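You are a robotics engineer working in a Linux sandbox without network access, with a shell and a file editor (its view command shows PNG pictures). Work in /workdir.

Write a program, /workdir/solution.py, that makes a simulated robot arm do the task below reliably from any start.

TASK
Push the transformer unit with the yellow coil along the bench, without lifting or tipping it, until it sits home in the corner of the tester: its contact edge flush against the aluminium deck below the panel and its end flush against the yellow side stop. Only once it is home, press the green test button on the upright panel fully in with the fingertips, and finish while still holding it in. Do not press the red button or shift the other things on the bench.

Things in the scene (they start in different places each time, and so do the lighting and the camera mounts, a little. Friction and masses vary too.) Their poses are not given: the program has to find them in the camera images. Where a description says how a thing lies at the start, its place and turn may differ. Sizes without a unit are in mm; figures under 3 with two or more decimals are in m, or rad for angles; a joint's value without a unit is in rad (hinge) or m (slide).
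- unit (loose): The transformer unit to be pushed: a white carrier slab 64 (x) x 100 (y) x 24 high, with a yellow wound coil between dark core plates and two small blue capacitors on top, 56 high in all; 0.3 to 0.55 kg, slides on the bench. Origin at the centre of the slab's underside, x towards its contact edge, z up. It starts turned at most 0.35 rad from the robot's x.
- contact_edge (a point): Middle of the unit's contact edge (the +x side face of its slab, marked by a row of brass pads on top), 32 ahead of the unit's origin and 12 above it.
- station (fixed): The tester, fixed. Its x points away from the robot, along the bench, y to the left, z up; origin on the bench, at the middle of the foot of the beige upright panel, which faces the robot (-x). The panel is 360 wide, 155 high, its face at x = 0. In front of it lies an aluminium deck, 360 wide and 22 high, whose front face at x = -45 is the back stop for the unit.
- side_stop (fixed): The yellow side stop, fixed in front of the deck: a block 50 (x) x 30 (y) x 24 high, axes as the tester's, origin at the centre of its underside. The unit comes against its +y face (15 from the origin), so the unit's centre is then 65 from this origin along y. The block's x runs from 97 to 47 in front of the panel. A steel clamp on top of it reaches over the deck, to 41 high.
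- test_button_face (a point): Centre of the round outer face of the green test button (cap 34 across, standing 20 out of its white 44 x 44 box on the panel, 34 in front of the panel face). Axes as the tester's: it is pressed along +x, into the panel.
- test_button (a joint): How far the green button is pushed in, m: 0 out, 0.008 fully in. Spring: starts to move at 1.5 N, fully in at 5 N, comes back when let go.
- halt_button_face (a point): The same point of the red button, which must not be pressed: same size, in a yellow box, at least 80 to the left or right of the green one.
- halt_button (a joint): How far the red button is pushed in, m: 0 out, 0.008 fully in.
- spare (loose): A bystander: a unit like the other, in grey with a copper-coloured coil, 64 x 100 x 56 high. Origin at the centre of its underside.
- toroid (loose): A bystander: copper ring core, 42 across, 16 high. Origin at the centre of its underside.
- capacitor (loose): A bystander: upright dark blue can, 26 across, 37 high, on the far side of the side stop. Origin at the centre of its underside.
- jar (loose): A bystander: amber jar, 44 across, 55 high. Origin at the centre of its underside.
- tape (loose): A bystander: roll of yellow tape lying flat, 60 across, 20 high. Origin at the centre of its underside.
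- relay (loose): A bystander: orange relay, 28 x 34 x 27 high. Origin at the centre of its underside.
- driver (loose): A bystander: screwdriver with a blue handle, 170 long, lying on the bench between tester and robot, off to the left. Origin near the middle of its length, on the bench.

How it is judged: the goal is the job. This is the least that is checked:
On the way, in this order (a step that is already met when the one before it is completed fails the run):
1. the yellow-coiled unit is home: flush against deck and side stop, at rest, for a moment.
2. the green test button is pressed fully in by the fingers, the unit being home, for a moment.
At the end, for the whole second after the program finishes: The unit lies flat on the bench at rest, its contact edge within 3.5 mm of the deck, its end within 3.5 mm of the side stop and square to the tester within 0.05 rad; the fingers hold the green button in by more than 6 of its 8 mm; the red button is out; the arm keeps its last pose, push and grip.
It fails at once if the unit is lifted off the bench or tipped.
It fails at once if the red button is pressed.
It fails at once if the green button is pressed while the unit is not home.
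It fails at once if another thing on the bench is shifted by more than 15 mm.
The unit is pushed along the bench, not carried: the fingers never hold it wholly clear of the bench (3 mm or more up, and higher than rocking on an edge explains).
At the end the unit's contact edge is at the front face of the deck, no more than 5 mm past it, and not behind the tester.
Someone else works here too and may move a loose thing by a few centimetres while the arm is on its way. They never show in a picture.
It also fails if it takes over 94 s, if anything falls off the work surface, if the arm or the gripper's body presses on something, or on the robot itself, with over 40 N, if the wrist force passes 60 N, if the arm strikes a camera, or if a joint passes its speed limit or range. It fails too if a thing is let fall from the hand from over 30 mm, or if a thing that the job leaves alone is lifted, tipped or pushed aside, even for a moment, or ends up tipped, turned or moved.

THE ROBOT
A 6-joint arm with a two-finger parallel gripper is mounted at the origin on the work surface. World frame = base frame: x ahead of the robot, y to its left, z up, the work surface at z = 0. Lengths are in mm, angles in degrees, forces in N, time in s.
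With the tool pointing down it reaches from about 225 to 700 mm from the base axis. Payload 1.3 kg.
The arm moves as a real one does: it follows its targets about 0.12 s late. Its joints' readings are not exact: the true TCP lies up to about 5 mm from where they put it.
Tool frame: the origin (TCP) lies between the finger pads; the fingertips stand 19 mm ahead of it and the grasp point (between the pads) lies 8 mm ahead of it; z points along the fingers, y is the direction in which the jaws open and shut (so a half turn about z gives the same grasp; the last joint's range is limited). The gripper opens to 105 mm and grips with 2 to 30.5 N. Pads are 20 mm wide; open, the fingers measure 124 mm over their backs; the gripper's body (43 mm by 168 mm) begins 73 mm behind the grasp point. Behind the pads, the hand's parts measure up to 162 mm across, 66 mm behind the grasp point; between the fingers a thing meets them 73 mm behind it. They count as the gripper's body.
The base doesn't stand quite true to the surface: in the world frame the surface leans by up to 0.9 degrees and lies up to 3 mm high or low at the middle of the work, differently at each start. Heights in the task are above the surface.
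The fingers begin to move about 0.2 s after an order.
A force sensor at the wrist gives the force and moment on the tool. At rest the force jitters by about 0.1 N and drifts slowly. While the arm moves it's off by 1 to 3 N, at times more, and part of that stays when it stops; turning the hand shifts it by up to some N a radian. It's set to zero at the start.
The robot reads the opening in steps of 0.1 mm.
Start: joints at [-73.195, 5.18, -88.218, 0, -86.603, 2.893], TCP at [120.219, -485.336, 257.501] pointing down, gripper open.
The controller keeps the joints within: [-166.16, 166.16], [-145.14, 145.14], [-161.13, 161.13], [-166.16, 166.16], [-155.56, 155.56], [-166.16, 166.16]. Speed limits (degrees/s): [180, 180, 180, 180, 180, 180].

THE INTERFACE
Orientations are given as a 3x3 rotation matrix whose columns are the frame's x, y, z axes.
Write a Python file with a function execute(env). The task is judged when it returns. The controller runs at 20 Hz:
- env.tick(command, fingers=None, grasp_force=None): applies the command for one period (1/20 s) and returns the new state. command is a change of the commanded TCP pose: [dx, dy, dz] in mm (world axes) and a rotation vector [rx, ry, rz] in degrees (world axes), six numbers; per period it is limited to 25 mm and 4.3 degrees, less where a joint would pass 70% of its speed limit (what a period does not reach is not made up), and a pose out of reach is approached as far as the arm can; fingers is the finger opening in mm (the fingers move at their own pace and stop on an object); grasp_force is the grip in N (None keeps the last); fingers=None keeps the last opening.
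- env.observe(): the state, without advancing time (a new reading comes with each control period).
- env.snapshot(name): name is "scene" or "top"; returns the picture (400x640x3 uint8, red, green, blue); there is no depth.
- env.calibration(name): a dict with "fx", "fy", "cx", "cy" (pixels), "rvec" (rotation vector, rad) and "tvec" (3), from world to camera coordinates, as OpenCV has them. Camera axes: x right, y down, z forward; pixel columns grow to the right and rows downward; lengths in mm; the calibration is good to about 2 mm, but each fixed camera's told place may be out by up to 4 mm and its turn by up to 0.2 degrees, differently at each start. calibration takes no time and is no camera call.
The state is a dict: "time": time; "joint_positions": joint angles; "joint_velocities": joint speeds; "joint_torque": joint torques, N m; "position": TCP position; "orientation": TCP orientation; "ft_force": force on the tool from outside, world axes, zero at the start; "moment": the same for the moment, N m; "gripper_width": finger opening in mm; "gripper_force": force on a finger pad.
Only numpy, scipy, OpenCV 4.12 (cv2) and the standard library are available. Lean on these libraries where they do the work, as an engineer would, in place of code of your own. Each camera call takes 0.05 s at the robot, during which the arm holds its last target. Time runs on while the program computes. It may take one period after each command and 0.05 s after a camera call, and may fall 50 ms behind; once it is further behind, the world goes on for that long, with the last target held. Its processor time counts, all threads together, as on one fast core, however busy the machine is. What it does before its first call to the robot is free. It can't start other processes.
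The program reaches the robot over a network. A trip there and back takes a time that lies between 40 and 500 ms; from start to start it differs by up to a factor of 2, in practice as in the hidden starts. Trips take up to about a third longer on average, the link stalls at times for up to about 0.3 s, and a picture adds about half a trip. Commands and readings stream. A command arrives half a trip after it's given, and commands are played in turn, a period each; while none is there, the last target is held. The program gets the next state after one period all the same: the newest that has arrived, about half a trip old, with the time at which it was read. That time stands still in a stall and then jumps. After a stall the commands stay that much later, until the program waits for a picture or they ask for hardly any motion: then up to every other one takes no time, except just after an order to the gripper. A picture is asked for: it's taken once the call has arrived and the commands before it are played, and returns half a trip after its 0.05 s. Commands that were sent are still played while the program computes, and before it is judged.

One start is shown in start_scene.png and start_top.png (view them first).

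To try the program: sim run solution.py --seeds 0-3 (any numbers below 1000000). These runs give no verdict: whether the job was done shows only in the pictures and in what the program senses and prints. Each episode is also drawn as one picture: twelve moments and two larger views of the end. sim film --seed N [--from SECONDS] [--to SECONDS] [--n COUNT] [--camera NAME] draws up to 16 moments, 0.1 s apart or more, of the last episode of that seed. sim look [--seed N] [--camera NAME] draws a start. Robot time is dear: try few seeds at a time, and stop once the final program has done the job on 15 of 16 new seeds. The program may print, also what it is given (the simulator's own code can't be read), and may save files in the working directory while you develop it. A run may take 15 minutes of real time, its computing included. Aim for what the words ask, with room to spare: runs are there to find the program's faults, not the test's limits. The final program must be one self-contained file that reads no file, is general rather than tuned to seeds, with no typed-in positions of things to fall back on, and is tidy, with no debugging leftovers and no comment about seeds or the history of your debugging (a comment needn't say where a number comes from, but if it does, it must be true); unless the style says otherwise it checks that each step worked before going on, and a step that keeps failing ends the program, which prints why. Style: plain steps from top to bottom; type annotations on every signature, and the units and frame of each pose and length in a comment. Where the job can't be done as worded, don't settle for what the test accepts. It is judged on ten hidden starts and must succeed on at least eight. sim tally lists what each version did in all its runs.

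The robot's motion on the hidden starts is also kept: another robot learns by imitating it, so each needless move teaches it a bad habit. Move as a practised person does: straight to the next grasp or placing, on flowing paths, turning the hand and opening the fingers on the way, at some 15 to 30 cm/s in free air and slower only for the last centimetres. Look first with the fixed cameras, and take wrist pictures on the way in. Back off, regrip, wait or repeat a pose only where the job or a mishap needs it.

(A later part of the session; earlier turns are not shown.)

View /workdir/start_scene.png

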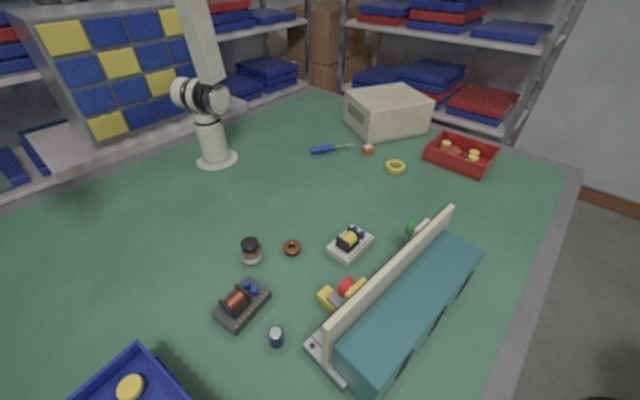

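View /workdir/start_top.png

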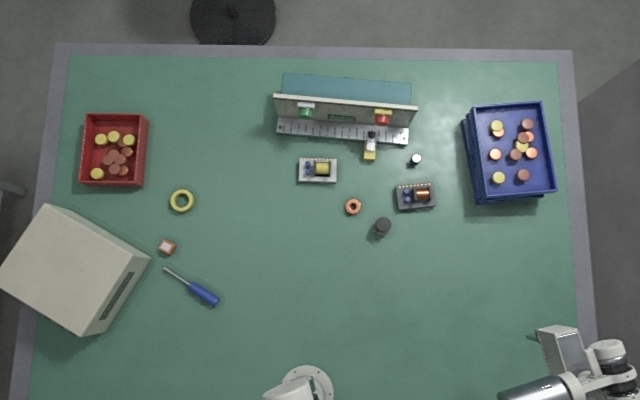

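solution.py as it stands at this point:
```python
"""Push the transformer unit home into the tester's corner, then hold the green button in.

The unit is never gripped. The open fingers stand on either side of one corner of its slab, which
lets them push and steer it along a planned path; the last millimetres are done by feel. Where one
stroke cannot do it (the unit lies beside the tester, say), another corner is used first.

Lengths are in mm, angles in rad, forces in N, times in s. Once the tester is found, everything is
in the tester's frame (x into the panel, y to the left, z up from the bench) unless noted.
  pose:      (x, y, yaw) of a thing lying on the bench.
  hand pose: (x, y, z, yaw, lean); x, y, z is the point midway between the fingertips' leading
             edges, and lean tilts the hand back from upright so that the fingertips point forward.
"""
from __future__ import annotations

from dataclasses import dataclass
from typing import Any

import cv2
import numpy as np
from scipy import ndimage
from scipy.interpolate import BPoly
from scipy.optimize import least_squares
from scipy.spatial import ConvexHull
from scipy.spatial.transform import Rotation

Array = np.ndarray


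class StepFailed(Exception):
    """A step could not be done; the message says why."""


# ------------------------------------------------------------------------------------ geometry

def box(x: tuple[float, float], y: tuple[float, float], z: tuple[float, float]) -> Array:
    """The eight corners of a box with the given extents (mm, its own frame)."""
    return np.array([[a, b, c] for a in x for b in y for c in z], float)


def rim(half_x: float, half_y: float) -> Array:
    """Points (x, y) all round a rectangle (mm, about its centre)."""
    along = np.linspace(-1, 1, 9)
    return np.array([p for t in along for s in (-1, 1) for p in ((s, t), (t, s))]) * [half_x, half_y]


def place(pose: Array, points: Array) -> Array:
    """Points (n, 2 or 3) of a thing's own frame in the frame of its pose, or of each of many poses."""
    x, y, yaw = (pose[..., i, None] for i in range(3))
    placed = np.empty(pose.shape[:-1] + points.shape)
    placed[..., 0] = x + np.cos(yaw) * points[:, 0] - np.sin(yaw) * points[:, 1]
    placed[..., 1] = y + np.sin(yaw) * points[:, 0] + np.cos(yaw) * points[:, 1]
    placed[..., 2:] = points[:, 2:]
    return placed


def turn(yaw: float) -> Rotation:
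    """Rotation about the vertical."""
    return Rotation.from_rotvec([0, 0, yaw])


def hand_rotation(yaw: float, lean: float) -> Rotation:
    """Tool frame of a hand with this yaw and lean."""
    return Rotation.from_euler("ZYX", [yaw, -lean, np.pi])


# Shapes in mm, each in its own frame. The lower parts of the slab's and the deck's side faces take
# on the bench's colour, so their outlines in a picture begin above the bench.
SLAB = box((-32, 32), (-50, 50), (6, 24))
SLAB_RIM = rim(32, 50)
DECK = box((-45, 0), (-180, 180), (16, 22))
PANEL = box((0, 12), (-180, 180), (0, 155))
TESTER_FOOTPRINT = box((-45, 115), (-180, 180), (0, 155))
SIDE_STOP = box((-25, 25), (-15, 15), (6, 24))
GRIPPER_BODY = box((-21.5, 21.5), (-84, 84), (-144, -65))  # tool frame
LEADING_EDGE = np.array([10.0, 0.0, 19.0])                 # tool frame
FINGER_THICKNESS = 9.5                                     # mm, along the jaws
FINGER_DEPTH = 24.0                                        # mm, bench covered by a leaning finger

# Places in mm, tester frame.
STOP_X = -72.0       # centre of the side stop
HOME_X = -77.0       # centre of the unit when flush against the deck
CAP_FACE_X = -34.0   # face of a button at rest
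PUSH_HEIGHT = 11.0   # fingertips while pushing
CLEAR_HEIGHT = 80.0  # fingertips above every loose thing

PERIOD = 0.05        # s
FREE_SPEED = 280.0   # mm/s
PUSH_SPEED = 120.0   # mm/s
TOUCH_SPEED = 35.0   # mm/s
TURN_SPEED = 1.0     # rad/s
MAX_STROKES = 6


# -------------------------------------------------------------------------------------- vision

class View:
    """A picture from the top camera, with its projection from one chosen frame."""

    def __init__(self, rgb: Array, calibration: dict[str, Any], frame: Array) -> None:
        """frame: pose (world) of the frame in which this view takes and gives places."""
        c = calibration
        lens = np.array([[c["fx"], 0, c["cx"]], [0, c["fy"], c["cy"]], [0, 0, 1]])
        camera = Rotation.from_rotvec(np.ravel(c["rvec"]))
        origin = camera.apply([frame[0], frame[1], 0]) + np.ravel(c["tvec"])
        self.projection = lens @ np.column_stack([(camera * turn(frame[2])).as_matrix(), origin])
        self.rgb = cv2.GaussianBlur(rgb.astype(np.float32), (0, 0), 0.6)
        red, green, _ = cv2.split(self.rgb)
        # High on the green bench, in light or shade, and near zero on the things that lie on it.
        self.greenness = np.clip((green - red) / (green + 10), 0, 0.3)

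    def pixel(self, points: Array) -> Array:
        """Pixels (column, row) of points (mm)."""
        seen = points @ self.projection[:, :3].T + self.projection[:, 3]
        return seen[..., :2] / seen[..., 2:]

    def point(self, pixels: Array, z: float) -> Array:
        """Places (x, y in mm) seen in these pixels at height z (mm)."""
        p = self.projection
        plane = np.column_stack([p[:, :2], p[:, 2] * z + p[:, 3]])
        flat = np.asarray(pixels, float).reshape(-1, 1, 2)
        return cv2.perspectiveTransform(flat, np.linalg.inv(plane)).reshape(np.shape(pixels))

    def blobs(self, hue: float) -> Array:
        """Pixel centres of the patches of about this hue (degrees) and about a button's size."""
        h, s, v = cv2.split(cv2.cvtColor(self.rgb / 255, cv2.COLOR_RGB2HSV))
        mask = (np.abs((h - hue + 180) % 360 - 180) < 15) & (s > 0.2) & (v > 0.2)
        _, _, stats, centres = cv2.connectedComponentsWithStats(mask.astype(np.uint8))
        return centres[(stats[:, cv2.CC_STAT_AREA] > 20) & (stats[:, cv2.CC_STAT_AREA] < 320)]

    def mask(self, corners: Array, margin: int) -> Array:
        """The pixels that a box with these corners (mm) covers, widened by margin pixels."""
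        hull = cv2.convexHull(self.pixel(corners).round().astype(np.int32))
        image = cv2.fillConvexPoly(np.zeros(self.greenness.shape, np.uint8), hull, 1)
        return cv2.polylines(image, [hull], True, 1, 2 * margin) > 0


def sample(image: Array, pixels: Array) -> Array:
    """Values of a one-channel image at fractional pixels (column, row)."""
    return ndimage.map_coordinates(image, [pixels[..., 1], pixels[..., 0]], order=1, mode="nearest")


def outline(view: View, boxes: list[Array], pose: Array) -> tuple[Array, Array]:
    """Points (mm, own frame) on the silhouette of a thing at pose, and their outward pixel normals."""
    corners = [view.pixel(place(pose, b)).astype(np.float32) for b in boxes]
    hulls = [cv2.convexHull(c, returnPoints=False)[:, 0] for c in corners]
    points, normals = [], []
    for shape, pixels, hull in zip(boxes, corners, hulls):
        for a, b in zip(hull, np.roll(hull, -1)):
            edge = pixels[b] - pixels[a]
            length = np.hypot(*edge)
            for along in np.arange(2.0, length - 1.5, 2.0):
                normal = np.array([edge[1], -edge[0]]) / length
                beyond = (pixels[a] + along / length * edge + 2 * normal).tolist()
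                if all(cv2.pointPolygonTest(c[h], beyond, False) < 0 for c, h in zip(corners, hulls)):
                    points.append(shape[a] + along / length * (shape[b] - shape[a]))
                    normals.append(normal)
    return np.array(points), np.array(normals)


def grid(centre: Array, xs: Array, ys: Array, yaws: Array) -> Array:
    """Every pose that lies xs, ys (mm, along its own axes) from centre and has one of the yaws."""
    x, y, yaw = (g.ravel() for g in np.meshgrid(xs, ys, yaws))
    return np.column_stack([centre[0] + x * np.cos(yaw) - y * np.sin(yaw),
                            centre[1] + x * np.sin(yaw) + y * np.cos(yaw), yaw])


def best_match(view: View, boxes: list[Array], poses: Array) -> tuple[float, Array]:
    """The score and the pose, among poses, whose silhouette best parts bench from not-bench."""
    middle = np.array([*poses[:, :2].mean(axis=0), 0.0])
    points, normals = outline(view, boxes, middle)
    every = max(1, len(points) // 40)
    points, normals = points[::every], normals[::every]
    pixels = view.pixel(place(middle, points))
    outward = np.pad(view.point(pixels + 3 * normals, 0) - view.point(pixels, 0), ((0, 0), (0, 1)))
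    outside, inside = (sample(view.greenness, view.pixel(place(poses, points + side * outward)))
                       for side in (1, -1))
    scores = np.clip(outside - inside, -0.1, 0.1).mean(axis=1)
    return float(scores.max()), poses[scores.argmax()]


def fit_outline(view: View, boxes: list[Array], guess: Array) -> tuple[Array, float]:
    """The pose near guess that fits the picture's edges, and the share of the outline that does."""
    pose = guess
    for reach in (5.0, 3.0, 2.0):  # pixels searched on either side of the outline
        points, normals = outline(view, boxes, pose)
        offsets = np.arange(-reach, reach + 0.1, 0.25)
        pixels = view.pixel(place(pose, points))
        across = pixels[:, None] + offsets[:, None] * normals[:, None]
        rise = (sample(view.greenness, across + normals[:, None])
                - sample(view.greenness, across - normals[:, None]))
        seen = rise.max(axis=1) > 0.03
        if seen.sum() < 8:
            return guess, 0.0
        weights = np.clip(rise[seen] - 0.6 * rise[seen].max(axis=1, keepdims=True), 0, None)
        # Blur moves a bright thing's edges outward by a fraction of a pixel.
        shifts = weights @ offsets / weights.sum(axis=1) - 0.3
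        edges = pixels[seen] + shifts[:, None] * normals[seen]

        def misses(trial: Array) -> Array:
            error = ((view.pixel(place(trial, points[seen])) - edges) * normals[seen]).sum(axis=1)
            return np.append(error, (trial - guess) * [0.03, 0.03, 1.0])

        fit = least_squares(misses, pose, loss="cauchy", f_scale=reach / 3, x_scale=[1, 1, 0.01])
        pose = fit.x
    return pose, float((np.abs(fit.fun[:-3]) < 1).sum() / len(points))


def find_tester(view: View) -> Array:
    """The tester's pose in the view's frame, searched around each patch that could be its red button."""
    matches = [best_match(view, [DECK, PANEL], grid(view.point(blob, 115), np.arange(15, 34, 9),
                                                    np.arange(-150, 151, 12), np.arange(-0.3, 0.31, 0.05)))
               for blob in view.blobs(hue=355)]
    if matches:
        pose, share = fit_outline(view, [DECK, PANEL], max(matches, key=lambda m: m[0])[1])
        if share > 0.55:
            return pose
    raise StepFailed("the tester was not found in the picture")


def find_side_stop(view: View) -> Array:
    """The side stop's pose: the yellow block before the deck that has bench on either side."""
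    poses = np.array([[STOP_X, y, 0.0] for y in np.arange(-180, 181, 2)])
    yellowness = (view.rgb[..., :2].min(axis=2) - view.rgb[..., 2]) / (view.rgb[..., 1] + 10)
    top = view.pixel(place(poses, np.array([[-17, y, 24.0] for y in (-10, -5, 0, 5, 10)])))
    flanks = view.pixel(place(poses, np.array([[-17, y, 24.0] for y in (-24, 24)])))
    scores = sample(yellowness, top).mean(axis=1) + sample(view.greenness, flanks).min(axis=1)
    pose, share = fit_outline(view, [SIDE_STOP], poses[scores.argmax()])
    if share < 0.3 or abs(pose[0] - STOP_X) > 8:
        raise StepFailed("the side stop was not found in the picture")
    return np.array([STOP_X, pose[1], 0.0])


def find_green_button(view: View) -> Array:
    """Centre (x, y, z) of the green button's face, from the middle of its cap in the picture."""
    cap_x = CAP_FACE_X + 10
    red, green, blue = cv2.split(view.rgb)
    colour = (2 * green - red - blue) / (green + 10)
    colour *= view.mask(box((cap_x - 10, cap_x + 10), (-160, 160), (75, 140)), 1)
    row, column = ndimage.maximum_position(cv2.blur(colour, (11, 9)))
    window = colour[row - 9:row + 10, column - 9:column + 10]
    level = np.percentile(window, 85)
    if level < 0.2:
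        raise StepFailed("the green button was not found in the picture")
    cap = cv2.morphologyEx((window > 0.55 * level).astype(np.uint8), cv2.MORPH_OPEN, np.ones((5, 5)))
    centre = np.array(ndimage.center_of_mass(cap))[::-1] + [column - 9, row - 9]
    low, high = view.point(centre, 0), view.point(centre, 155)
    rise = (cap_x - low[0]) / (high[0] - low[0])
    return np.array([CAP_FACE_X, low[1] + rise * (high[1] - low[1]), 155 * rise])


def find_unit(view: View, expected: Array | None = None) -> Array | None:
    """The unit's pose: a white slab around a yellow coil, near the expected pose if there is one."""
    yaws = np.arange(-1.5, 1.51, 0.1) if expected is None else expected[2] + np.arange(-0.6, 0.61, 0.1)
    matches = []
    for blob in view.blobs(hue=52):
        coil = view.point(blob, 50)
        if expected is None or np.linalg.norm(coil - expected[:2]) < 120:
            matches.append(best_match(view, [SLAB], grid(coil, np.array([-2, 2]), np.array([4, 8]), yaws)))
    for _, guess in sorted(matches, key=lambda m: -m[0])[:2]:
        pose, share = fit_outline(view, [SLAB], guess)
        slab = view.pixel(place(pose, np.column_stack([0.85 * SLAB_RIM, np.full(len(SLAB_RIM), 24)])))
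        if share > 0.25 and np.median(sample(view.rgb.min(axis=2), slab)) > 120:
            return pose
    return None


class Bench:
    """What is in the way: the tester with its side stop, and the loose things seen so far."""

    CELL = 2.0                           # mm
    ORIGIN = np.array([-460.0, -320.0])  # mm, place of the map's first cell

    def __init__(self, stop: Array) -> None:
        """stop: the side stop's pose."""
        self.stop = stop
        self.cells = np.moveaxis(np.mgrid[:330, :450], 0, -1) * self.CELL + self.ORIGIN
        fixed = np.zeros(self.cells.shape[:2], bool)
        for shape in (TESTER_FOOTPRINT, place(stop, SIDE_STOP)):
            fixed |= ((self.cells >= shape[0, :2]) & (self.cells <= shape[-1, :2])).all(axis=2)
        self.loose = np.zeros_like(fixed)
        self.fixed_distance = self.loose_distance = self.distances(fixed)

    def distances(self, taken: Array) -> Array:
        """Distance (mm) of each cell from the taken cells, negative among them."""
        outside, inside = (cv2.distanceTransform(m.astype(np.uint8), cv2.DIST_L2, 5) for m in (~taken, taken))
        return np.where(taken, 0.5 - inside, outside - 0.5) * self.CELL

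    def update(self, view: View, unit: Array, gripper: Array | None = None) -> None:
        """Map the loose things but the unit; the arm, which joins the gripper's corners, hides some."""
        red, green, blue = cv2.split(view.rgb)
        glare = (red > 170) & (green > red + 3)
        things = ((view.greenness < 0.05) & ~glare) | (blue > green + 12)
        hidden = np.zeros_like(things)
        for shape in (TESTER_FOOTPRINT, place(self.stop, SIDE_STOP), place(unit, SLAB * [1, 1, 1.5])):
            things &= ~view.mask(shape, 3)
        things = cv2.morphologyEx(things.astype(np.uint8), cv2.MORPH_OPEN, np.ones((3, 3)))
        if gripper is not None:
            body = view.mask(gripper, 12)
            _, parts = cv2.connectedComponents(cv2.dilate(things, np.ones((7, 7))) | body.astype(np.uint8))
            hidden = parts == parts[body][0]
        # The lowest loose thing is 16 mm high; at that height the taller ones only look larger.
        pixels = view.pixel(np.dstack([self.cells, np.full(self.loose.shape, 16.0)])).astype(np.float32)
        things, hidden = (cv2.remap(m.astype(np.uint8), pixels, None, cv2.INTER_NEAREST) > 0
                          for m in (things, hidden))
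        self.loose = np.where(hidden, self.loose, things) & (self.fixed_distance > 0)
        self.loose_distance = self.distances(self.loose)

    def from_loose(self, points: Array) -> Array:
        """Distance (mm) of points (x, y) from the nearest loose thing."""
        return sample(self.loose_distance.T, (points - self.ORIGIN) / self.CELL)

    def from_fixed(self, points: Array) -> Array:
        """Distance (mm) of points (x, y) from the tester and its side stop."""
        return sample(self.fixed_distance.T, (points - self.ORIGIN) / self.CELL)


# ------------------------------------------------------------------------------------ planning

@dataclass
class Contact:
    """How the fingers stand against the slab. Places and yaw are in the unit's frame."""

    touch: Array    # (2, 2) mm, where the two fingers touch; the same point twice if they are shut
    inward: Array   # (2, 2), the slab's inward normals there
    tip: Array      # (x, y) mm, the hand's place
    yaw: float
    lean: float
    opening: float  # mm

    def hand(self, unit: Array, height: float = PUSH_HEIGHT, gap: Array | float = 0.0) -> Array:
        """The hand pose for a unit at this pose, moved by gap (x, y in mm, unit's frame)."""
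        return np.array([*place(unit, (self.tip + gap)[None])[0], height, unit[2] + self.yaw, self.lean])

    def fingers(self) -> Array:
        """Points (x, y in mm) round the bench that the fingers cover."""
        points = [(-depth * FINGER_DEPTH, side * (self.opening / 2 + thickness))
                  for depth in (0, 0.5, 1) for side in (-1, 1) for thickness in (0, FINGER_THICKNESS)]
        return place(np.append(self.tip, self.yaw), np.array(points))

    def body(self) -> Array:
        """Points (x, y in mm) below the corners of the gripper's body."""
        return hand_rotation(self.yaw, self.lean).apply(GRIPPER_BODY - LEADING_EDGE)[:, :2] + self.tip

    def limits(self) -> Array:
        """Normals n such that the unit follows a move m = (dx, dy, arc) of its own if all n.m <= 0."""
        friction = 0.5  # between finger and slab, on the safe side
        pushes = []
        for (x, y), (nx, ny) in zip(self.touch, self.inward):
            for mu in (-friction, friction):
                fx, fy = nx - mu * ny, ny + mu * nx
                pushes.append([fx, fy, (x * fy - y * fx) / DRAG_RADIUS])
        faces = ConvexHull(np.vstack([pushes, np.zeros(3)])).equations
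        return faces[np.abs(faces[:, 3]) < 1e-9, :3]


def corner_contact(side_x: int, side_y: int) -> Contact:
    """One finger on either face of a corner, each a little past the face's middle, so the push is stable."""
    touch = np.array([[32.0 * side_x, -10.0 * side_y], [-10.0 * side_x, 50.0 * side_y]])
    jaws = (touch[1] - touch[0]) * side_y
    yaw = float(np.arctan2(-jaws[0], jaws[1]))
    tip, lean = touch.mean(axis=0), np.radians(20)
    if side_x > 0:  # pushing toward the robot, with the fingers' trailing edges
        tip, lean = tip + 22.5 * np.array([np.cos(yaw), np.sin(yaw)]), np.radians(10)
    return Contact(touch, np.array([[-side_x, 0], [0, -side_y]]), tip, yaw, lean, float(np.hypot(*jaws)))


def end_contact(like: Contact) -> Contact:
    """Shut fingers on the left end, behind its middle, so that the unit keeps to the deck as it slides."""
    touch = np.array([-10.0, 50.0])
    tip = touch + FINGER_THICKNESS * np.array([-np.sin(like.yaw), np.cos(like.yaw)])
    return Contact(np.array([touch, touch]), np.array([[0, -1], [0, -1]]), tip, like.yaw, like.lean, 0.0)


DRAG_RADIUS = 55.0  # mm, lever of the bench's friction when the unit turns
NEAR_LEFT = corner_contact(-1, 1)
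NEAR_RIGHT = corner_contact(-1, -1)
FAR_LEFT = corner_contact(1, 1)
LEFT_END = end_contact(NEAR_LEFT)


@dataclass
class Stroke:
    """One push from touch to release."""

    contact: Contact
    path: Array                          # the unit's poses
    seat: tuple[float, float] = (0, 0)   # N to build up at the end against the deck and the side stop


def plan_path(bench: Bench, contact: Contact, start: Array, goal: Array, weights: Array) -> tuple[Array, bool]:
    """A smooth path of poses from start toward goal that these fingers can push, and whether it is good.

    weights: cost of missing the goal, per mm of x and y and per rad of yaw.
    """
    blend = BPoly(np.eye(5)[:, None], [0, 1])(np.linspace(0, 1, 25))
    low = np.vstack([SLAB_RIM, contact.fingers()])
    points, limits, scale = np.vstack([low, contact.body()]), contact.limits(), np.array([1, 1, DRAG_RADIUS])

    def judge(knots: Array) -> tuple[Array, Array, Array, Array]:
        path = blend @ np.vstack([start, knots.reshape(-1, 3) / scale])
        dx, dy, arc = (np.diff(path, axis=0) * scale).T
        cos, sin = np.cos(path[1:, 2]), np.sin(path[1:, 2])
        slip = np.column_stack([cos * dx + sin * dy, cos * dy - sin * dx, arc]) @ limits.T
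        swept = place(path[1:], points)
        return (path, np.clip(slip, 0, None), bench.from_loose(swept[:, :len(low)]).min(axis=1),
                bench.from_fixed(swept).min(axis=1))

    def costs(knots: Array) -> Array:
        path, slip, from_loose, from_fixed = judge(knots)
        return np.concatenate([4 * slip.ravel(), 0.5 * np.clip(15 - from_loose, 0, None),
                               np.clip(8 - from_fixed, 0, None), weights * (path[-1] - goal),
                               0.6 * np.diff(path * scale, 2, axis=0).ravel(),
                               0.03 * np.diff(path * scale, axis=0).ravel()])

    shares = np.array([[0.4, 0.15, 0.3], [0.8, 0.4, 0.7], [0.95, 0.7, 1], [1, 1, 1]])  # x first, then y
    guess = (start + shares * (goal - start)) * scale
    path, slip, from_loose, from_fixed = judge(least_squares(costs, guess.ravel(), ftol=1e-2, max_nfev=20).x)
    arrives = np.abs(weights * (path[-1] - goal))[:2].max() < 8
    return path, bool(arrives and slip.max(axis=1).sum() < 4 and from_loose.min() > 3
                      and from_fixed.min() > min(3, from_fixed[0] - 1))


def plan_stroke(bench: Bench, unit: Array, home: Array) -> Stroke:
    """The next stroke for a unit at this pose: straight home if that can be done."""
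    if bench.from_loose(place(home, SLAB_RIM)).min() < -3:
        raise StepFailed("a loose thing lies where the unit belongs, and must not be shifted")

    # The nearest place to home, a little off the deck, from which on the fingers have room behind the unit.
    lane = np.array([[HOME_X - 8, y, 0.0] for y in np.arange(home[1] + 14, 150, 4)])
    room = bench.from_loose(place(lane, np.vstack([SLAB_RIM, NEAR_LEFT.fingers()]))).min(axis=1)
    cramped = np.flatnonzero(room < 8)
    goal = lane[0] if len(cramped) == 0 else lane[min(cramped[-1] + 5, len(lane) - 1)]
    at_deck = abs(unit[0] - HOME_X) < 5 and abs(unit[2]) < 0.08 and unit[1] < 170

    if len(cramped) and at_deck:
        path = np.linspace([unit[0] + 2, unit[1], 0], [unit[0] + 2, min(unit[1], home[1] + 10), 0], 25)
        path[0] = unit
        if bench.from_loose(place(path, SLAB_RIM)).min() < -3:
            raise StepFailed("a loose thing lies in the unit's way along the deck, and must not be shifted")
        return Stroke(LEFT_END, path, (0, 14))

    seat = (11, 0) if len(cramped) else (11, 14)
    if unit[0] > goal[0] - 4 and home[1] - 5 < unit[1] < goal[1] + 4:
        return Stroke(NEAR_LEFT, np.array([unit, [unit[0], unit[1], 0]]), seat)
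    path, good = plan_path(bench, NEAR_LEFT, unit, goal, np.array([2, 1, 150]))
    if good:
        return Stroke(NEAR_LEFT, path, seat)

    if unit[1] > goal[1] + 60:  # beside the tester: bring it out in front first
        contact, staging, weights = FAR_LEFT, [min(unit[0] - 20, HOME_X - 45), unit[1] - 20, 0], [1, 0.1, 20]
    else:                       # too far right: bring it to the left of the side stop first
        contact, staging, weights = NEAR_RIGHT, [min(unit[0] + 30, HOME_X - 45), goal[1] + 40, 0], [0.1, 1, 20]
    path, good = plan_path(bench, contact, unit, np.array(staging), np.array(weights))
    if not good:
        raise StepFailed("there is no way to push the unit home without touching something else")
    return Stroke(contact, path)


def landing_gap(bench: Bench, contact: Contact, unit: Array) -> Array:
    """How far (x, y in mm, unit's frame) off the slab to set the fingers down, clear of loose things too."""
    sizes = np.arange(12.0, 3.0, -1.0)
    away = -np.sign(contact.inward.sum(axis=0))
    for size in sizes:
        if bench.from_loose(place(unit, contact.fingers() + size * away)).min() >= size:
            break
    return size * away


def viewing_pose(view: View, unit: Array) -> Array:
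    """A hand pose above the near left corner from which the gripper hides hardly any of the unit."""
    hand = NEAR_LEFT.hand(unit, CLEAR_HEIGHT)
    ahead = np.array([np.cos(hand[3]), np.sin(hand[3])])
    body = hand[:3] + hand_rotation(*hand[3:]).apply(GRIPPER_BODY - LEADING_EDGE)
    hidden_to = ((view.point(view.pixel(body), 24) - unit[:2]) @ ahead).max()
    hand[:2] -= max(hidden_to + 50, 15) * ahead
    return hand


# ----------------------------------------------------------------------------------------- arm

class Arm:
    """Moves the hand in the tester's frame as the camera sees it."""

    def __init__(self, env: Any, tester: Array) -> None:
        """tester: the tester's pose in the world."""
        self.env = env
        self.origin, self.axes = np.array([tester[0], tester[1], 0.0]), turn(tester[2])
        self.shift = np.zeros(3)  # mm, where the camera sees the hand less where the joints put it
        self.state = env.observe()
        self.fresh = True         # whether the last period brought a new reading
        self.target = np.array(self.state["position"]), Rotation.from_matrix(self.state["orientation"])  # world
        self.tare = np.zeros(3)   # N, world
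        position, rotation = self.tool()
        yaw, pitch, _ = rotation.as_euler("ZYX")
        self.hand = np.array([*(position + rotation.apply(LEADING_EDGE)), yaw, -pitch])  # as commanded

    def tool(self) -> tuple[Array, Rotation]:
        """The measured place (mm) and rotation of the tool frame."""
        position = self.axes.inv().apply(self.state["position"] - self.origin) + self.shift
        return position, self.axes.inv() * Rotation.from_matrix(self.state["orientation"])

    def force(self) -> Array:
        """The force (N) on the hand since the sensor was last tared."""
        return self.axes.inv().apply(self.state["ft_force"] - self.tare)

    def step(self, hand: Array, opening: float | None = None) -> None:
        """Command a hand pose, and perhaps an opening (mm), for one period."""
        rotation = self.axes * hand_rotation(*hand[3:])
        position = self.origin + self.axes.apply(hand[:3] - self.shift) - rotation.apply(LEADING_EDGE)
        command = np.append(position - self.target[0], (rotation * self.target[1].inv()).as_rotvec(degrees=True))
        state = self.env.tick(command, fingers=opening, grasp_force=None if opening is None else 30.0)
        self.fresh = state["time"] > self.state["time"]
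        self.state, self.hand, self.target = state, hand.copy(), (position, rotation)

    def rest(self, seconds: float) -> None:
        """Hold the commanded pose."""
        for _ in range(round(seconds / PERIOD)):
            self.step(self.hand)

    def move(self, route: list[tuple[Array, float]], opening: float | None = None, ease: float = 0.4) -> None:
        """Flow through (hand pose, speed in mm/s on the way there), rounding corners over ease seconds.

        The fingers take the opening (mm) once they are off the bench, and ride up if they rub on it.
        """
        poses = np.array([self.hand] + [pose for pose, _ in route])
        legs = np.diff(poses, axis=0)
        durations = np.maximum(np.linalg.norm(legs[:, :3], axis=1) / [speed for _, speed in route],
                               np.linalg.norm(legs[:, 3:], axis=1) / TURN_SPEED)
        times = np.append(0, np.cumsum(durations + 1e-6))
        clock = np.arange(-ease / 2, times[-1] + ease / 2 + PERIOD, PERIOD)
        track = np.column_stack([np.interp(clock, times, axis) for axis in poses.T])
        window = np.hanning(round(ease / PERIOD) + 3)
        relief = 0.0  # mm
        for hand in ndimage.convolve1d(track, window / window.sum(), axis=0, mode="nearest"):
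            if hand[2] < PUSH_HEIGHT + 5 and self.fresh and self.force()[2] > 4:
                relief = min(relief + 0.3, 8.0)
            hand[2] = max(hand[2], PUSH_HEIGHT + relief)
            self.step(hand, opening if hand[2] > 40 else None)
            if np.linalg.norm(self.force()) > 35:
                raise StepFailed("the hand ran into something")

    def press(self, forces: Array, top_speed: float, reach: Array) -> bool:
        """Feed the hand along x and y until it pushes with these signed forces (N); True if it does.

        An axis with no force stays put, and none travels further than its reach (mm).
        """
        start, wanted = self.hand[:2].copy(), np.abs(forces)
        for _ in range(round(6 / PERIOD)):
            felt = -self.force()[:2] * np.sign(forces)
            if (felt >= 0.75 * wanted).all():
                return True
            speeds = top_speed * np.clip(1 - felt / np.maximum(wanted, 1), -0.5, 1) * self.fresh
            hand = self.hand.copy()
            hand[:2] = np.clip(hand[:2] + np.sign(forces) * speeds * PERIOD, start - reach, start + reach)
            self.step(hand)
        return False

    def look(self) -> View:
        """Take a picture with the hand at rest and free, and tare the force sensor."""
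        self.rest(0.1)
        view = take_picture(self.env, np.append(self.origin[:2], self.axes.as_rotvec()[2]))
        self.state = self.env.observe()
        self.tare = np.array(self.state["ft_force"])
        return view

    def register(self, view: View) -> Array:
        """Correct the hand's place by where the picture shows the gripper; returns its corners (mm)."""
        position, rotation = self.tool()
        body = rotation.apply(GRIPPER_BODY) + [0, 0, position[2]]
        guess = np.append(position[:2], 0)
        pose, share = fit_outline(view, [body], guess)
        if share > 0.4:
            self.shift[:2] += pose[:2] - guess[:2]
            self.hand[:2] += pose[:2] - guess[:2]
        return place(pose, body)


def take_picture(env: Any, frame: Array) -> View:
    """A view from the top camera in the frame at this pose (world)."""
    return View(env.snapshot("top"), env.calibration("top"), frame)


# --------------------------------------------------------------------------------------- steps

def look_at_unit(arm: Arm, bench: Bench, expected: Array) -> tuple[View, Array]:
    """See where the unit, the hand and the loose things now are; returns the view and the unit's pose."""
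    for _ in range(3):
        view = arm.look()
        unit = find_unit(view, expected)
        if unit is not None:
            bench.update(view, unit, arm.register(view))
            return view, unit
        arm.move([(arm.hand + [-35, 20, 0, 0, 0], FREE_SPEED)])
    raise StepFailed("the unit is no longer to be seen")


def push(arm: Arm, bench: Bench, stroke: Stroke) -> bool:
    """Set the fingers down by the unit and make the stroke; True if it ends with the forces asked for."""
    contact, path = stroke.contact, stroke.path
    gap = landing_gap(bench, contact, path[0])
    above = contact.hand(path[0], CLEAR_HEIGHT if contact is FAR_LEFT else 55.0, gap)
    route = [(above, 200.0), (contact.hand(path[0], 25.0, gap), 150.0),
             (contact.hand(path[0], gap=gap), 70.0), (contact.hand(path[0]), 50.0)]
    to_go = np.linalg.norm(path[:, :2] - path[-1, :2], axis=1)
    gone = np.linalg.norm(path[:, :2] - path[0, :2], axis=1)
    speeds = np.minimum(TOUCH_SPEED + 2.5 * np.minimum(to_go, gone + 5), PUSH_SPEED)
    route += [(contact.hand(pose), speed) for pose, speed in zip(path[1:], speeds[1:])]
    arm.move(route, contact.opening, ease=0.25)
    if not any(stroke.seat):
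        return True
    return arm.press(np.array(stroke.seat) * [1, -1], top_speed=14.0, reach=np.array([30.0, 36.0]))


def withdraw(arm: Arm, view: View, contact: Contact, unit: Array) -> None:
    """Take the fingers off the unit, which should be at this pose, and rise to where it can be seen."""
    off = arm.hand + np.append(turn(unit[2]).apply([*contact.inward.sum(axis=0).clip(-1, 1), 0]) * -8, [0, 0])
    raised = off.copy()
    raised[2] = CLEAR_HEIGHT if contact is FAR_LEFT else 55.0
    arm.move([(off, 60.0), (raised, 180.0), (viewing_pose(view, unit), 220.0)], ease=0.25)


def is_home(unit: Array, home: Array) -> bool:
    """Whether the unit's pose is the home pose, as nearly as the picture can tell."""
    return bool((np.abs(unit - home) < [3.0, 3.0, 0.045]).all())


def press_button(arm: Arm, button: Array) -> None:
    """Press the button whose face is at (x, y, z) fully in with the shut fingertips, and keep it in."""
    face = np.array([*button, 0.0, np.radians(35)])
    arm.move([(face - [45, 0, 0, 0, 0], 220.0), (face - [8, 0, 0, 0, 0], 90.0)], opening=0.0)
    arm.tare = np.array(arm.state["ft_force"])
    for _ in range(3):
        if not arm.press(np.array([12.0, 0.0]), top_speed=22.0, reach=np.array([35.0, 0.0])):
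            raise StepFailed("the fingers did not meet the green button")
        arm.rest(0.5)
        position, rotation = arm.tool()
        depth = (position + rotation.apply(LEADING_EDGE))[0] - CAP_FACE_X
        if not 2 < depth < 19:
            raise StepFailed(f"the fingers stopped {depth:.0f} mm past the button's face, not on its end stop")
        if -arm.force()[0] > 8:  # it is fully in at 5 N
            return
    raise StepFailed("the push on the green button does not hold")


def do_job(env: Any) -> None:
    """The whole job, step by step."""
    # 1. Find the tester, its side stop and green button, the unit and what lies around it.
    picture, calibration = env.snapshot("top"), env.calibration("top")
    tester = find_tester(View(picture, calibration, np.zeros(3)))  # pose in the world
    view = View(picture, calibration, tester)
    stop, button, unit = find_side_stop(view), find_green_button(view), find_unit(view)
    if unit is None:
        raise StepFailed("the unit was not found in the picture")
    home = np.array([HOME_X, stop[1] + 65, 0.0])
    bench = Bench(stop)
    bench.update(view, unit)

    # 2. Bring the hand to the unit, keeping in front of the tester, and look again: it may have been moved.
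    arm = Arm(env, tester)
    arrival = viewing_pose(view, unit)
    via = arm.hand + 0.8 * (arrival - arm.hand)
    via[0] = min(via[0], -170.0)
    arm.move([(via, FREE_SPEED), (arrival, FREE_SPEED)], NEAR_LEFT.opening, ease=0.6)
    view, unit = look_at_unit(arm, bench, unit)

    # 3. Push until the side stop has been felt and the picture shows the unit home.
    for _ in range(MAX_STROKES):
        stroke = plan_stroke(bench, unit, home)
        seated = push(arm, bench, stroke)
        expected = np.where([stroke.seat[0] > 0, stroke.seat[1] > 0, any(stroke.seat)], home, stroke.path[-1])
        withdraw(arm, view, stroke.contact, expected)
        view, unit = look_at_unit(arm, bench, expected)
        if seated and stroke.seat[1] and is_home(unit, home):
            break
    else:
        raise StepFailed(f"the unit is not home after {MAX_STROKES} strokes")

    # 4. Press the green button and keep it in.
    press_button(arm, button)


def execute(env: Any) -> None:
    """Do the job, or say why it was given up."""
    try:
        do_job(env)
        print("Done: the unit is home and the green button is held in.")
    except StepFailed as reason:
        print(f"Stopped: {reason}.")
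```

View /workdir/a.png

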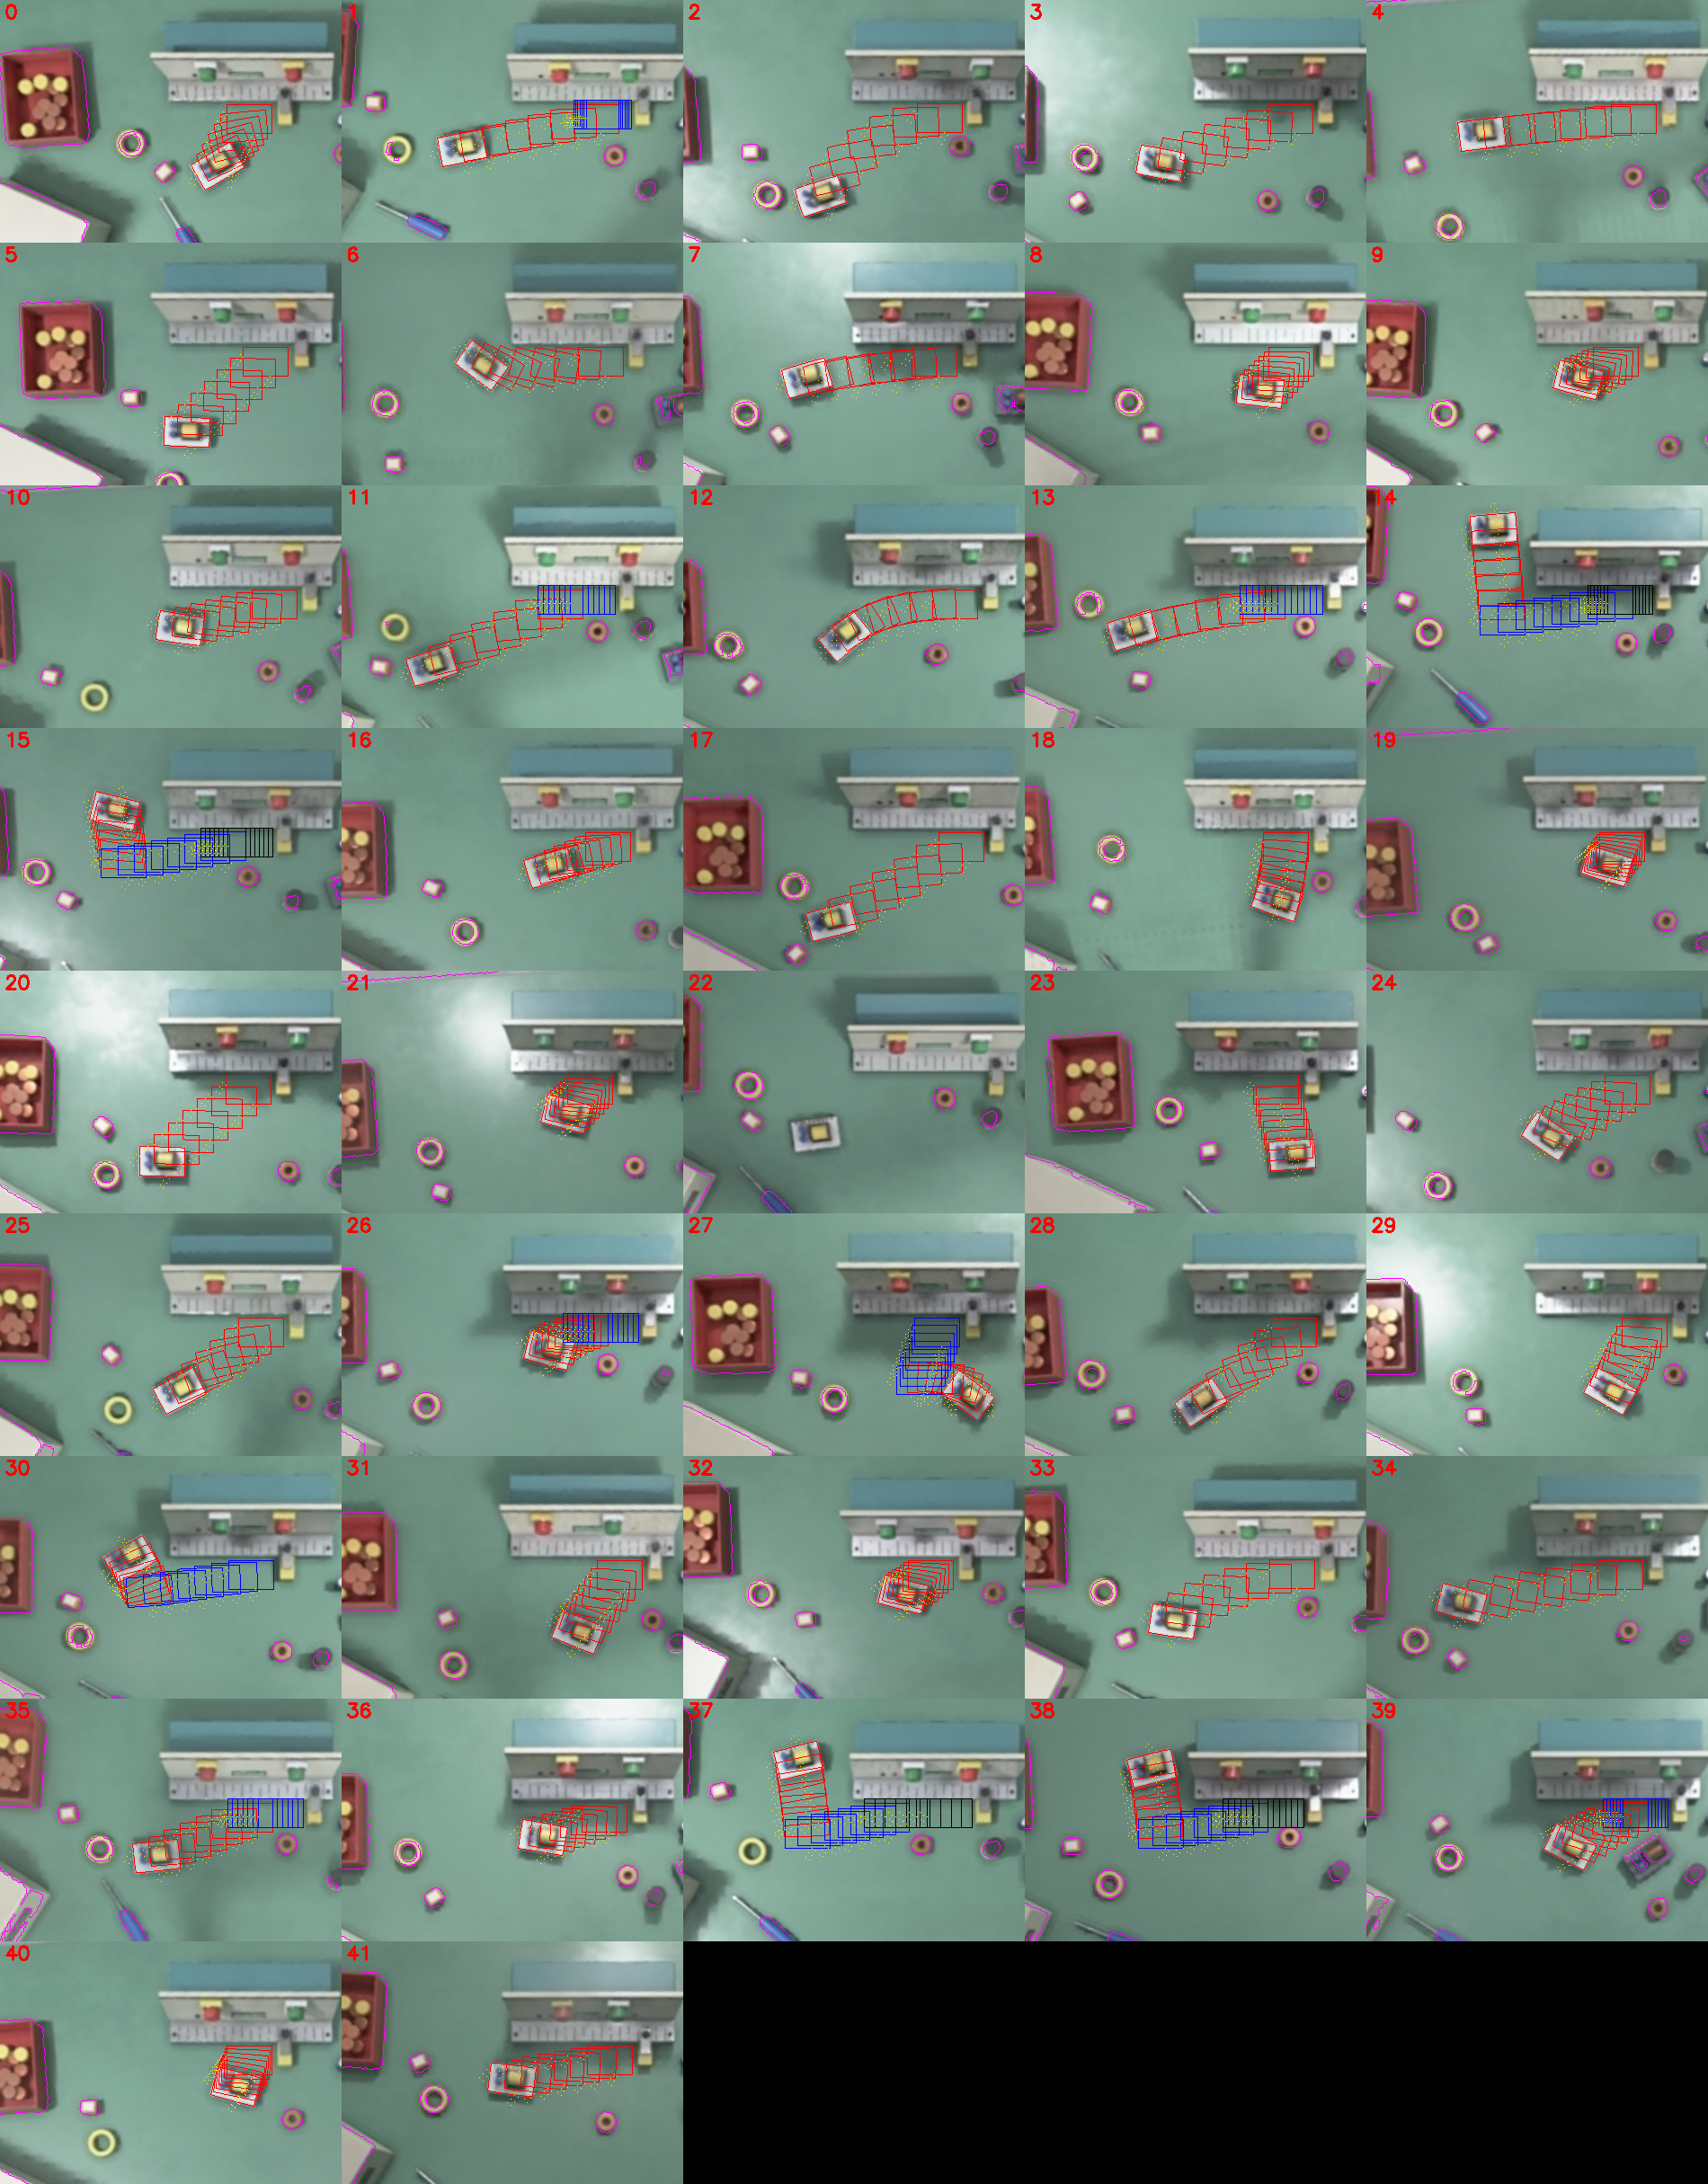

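```bash
cd /workdir; python3 - <<'E'
s=open('solution.py').read()
s=s.replace("glare = (red > 170) & (green > red + 3)","glare = (red > 170) & (blue > red)").replace("view.greenness < 0.05) & ~glare","view.greenness < 0.09) & ~glare")
open('solution.py','w').write(s)
E
cat > wrap.py <<'E'

import pickle as _pk, os as _os
np.set_printoptions(suppress=True,linewidth=200,precision=2)
_L={'s':[],'pics':[],'ev':[]}
class _Env:
    def __init__(s,e): s.e=e
    def tick(s,*a,**k):
        st=s.e.tick(*a,**k);return st
    def observe(s): return s.e.observe()
    def calibration(s,n): return s.e.calibration(n)
    def snapshot(s,n):
        p=s.e.snapshot(n);_L['pics'].append((p,s.e.observe()));return p
_step=Arm.step
def _st(self,hand,opening=None):
    _step(self,hand,opening);_L['arm']=self
    _L['s'].append((self.state,self.hand.copy(),self.tare.copy(),self.shift.copy()))
Arm.step=_st
def _tip(a):
    p,r=a.tool();return p+r.apply(LEADING_EDGE)
_lk=look_at_unit
def look_at_unit(arm,bench,exp):
    v,u=_lk(arm,bench,exp)
    print('look t%.1f'%arm.state['time'],'unit',u,'-exp',u-exp,'share %.2f'%fit_outline(v,[SLAB],u)[1],'shift',arm.shift[:2]);_L['ev'].append((u,bench.loose.copy()));return v,u
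_pu=push
def push(arm,bench,S):
    n=len(_L['s']);r=_pu(arm,bench,S)
    F=np.array([s[0]['ft_force']-s[2] for s in _L['s'][n:]])
    print(' push',{id(NEAR_LEFT):'NL',id(NEAR_RIGHT):'NR',id(FAR_LEFT):'FL',id(LEFT_END):'END'}[id(S.contact)],S.path[-1],r,'t%.1f'%arm.state['time'],'F',arm.force(),'Fzmax %.1f'%F[:,2].max(),'tip-contact',_tip(arm)-S.contact.hand(_L['home'])[:3],'z %.1f'%arm.hand[2]);return r
_ps=plan_stroke
def plan_stroke(b,u,h):
    _L['home']=h;return _ps(b,u,h)
_ex=execute
def execute(env):
    try: _ex(_Env(env))
    finally:
        a=_L.pop('arm',None)
        if a:
            print('end tip',_tip(a),'F',a.force(),'q',a.state['joint_positions'].round());_L['tester']=np.append(a.origin[:2],a.axes.as_rotvec()[2])
        _L['cal']=env.calibration('top')
        _pk.dump(_L,open('log/r%03d.pkl'%len(_os.listdir('log')),'wb'))
E
cat > go.sh <<'E'
cat solution.py wrap.py > dev.py; sim run dev.py --seeds $1
E
sh go.sh 0-2; ls log
```

```text
seed 0: ran (27.0 s, 0.57 s of it while the program computed)
  peaks (forces smoothed over 0.04 s; joint_speed as a share of its limit): {'wrist_N': 24.54, 'joint_speed': 0.35}
  printed:
    look t4.0 unit [-191.06   75.09    0.53] -exp [-0.05 -0.47 -0.  ] share 0.93 shift [4.48 7.38]
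     push NL [-85.     3.89   0.  ] True t8.7 F [-9.84 10.85  5.76] Fzmax 12.8 tip-contact [-1.94  2.31 -0.43] z 11.0
    look t10.0 unit [-82.86  -6.57   0.09] -exp [-5.86  3.54  0.09] share 0.50 shift [8.28 6.87]
     push NL [-82.86  -6.57   0.  ] True t12.1 F [-9.53 10.74  2.4 ] Fzmax 2.4 tip-contact [-2.31  2.47 -0.41] z 11.0
    look t13.3 unit [-82.31  -9.58   0.02] -exp [-5.31  0.53  0.02] share 0.46 shift [8.6  7.66]
     push NL [-82.31  -9.58   0.  ] True t15.1 F [-9.23 10.71  1.57] Fzmax 1.8 tip-contact [-5.67  3.39 -1.5 ] z 11.0
    look t16.3 unit [-81.45  -9.43  -0.  ] -exp [-4.45  0.69 -0.  ] share 0.48 shift [8.36 7.48]
     push NL [-81.45  -9.43   0.  ] True t18.1 F [-9.51 10.66  1.61] Fzmax 1.6 tip-contact [-4.    3.15 -1.53] z 11.0
    look t19.3 unit [-82.24  -9.56   0.02] -exp [-5.24  0.55  0.02] share 0.44 shift [9.05 7.96]
     push NL [-82.24  -9.56   0.  ] True t21.1 F [-9.54 10.81  1.98] Fzmax 2.0 tip-contact [-5.94  3.72 -1.7 ] z 11.0
    look t22.4 unit [-81.78  -9.44   0.01] -exp [-4.78  0.67  0.01] share 0.48 shift [7.85 6.34]
     push NL [-81.78  -9.44   0.  ] True t24.4 F [-9.55 10.52  1.73] Fzmax 1.8 tip-contact [-2.75  1.93 -1.18] z 11.0
    look t25.6 unit [-82.69  -9.61   0.03] -exp [-5.69  0.5   0.03] share 0.44 shift [9.15 7.7 ]
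    Stopped: the unit is not home after 6 strokes.
    end tip [-108.53   26.96   80.91] F [0. 0. 0.] q [  25.    8. -109.  -22.  -56.   76.]
seed 1: ran (20.16 s, 0.38 s of it while the program computed)
  peaks (forces smoothed over 0.04 s; joint_speed as a share of its limit): {'wrist_N': 36.81, 'joint_speed': 0.7}
  printed:
    look t4.2 unit [-150.14  290.4     0.2 ] -exp [ 0.2  -0.23 -0.  ] share 1.00 shift [-3.04 10.45]
     push NL [-85.  -7.   0.] True t9.6 F [-8.5  -0.82  4.99] Fzmax 5.0 tip-contact [-2.31 36.32 -0.51] z 11.0
    look t10.9 unit [-78.71 -11.51  -0.  ] -exp [-1.71 -4.51 -0.  ] share 0.61 shift [-1.7   6.45]
     push END [-76.71 -35.01   0.  ] True t14.0 F [-4.09 11.42  3.22] Fzmax 3.2 tip-contact [ 0.47 -1.62  1.08] z 11.0
    look t15.3 unit [-79.71 -44.03   0.02] -exp [-3.    0.98  0.02] share 0.39 shift [-1.7  5.8]
    Done: the unit is home and the green button is held in.
    end tip [-22.98 -67.75 126.05] F [-32.47   5.76  16.34] q [ -18.    5. -108.   21.  -36.  -35.]
seed 2: ran (30.14 s, 0.55 s of it while the program computed)
  peaks (forces smoothed over 0.04 s; joint_speed as a share of its limit): {'wrist_N': 15.6, 'joint_speed': 0.37}; upsets: ['unit was moved 19 mm at 3.1 s']
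  printed:
    look t4.1 unit [-240.02  245.62    0.32] -exp [17.44 -7.76 -0.  ] share 1.00 shift [4.66 4.71]
     push NL [-85.    24.66   0.  ] True t8.9 F [-9.51 -1.05  5.52] Fzmax 5.5 tip-contact [-3.74 48.99 -0.44] z 11.0
    look t10.1 unit [-76.13  20.19  -0.08] -exp [ 0.87 -4.46 -0.08] share 0.56 shift [8.5  3.11]
     push END [-74.13 -15.35   0.  ] True t13.3 F [ 0.59 10.62 -1.79] Fzmax 1.5 tip-contact [3.87 2.35 0.64] z 11.0
    look t14.6 unit [-77.74 -20.77   0.04] -exp [-3.61  4.58  0.04] share 0.39 shift [7.44 2.56]
     push END [-75.74 -20.77   0.  ] True t16.9 F [ 1.1  11.21 -1.75] Fzmax 1.5 tip-contact [ 1.9   2.03 -0.45] z 11.0
    look t18.2 unit [-78.22 -20.83   0.05] -exp [-2.49  4.53  0.05] share 0.39 shift [8.29 2.4 ]
     push END [-76.22 -20.83   0.  ] True t20.5 F [ 0.32 11.04 -1.73] Fzmax 0.6 tip-contact [ 1.06  1.8  -0.74] z 11.0
    look t21.8 unit [-78.25 -20.74   0.04] -exp [-2.03  4.61  0.04] share 0.41 shift [7.66 2.87]
     push END [-76.25 -20.74   0.  ] True t24.0 F [ 0.59 10.52 -1.57] Fzmax 1.4 tip-contact [ 1.04  2.23 -0.6 ] z 11.0
    look t25.3 unit [-78.02 -21.19   0.04] -exp [-1.77  4.16  0.04] share 0.41 shift [7.31 2.65]
     push END [-76.02 -21.19   0.  ] True t27.5 F [ 0.91 10.74 -1.5 ] Fzmax 2.1 tip-contact [ 1.24  1.96 -0.62] z 11.0
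    look t28.7 unit [-78.31 -20.8    0.03] -exp [-2.29  4.56  0.03] share 0.41 shift [7.99 2.92]
    Stopped: the unit is not home after 6 strokes.
    end tip [-125.24   22.71   80.24] F [0. 0. 0.] q [   5.    5. -112.  -18.  -49.   54.]
seed 0 drawn, picture: /workdir/pics/film_46_0.png
seed 1 drawn, picture: /workdir/pics/film_46_1.png
seed 2 drawn, picture: /workdir/pics/film_46_2.png
3 run
ex.pkl
r001.pkl
r002.pkl
r003.pkl
```

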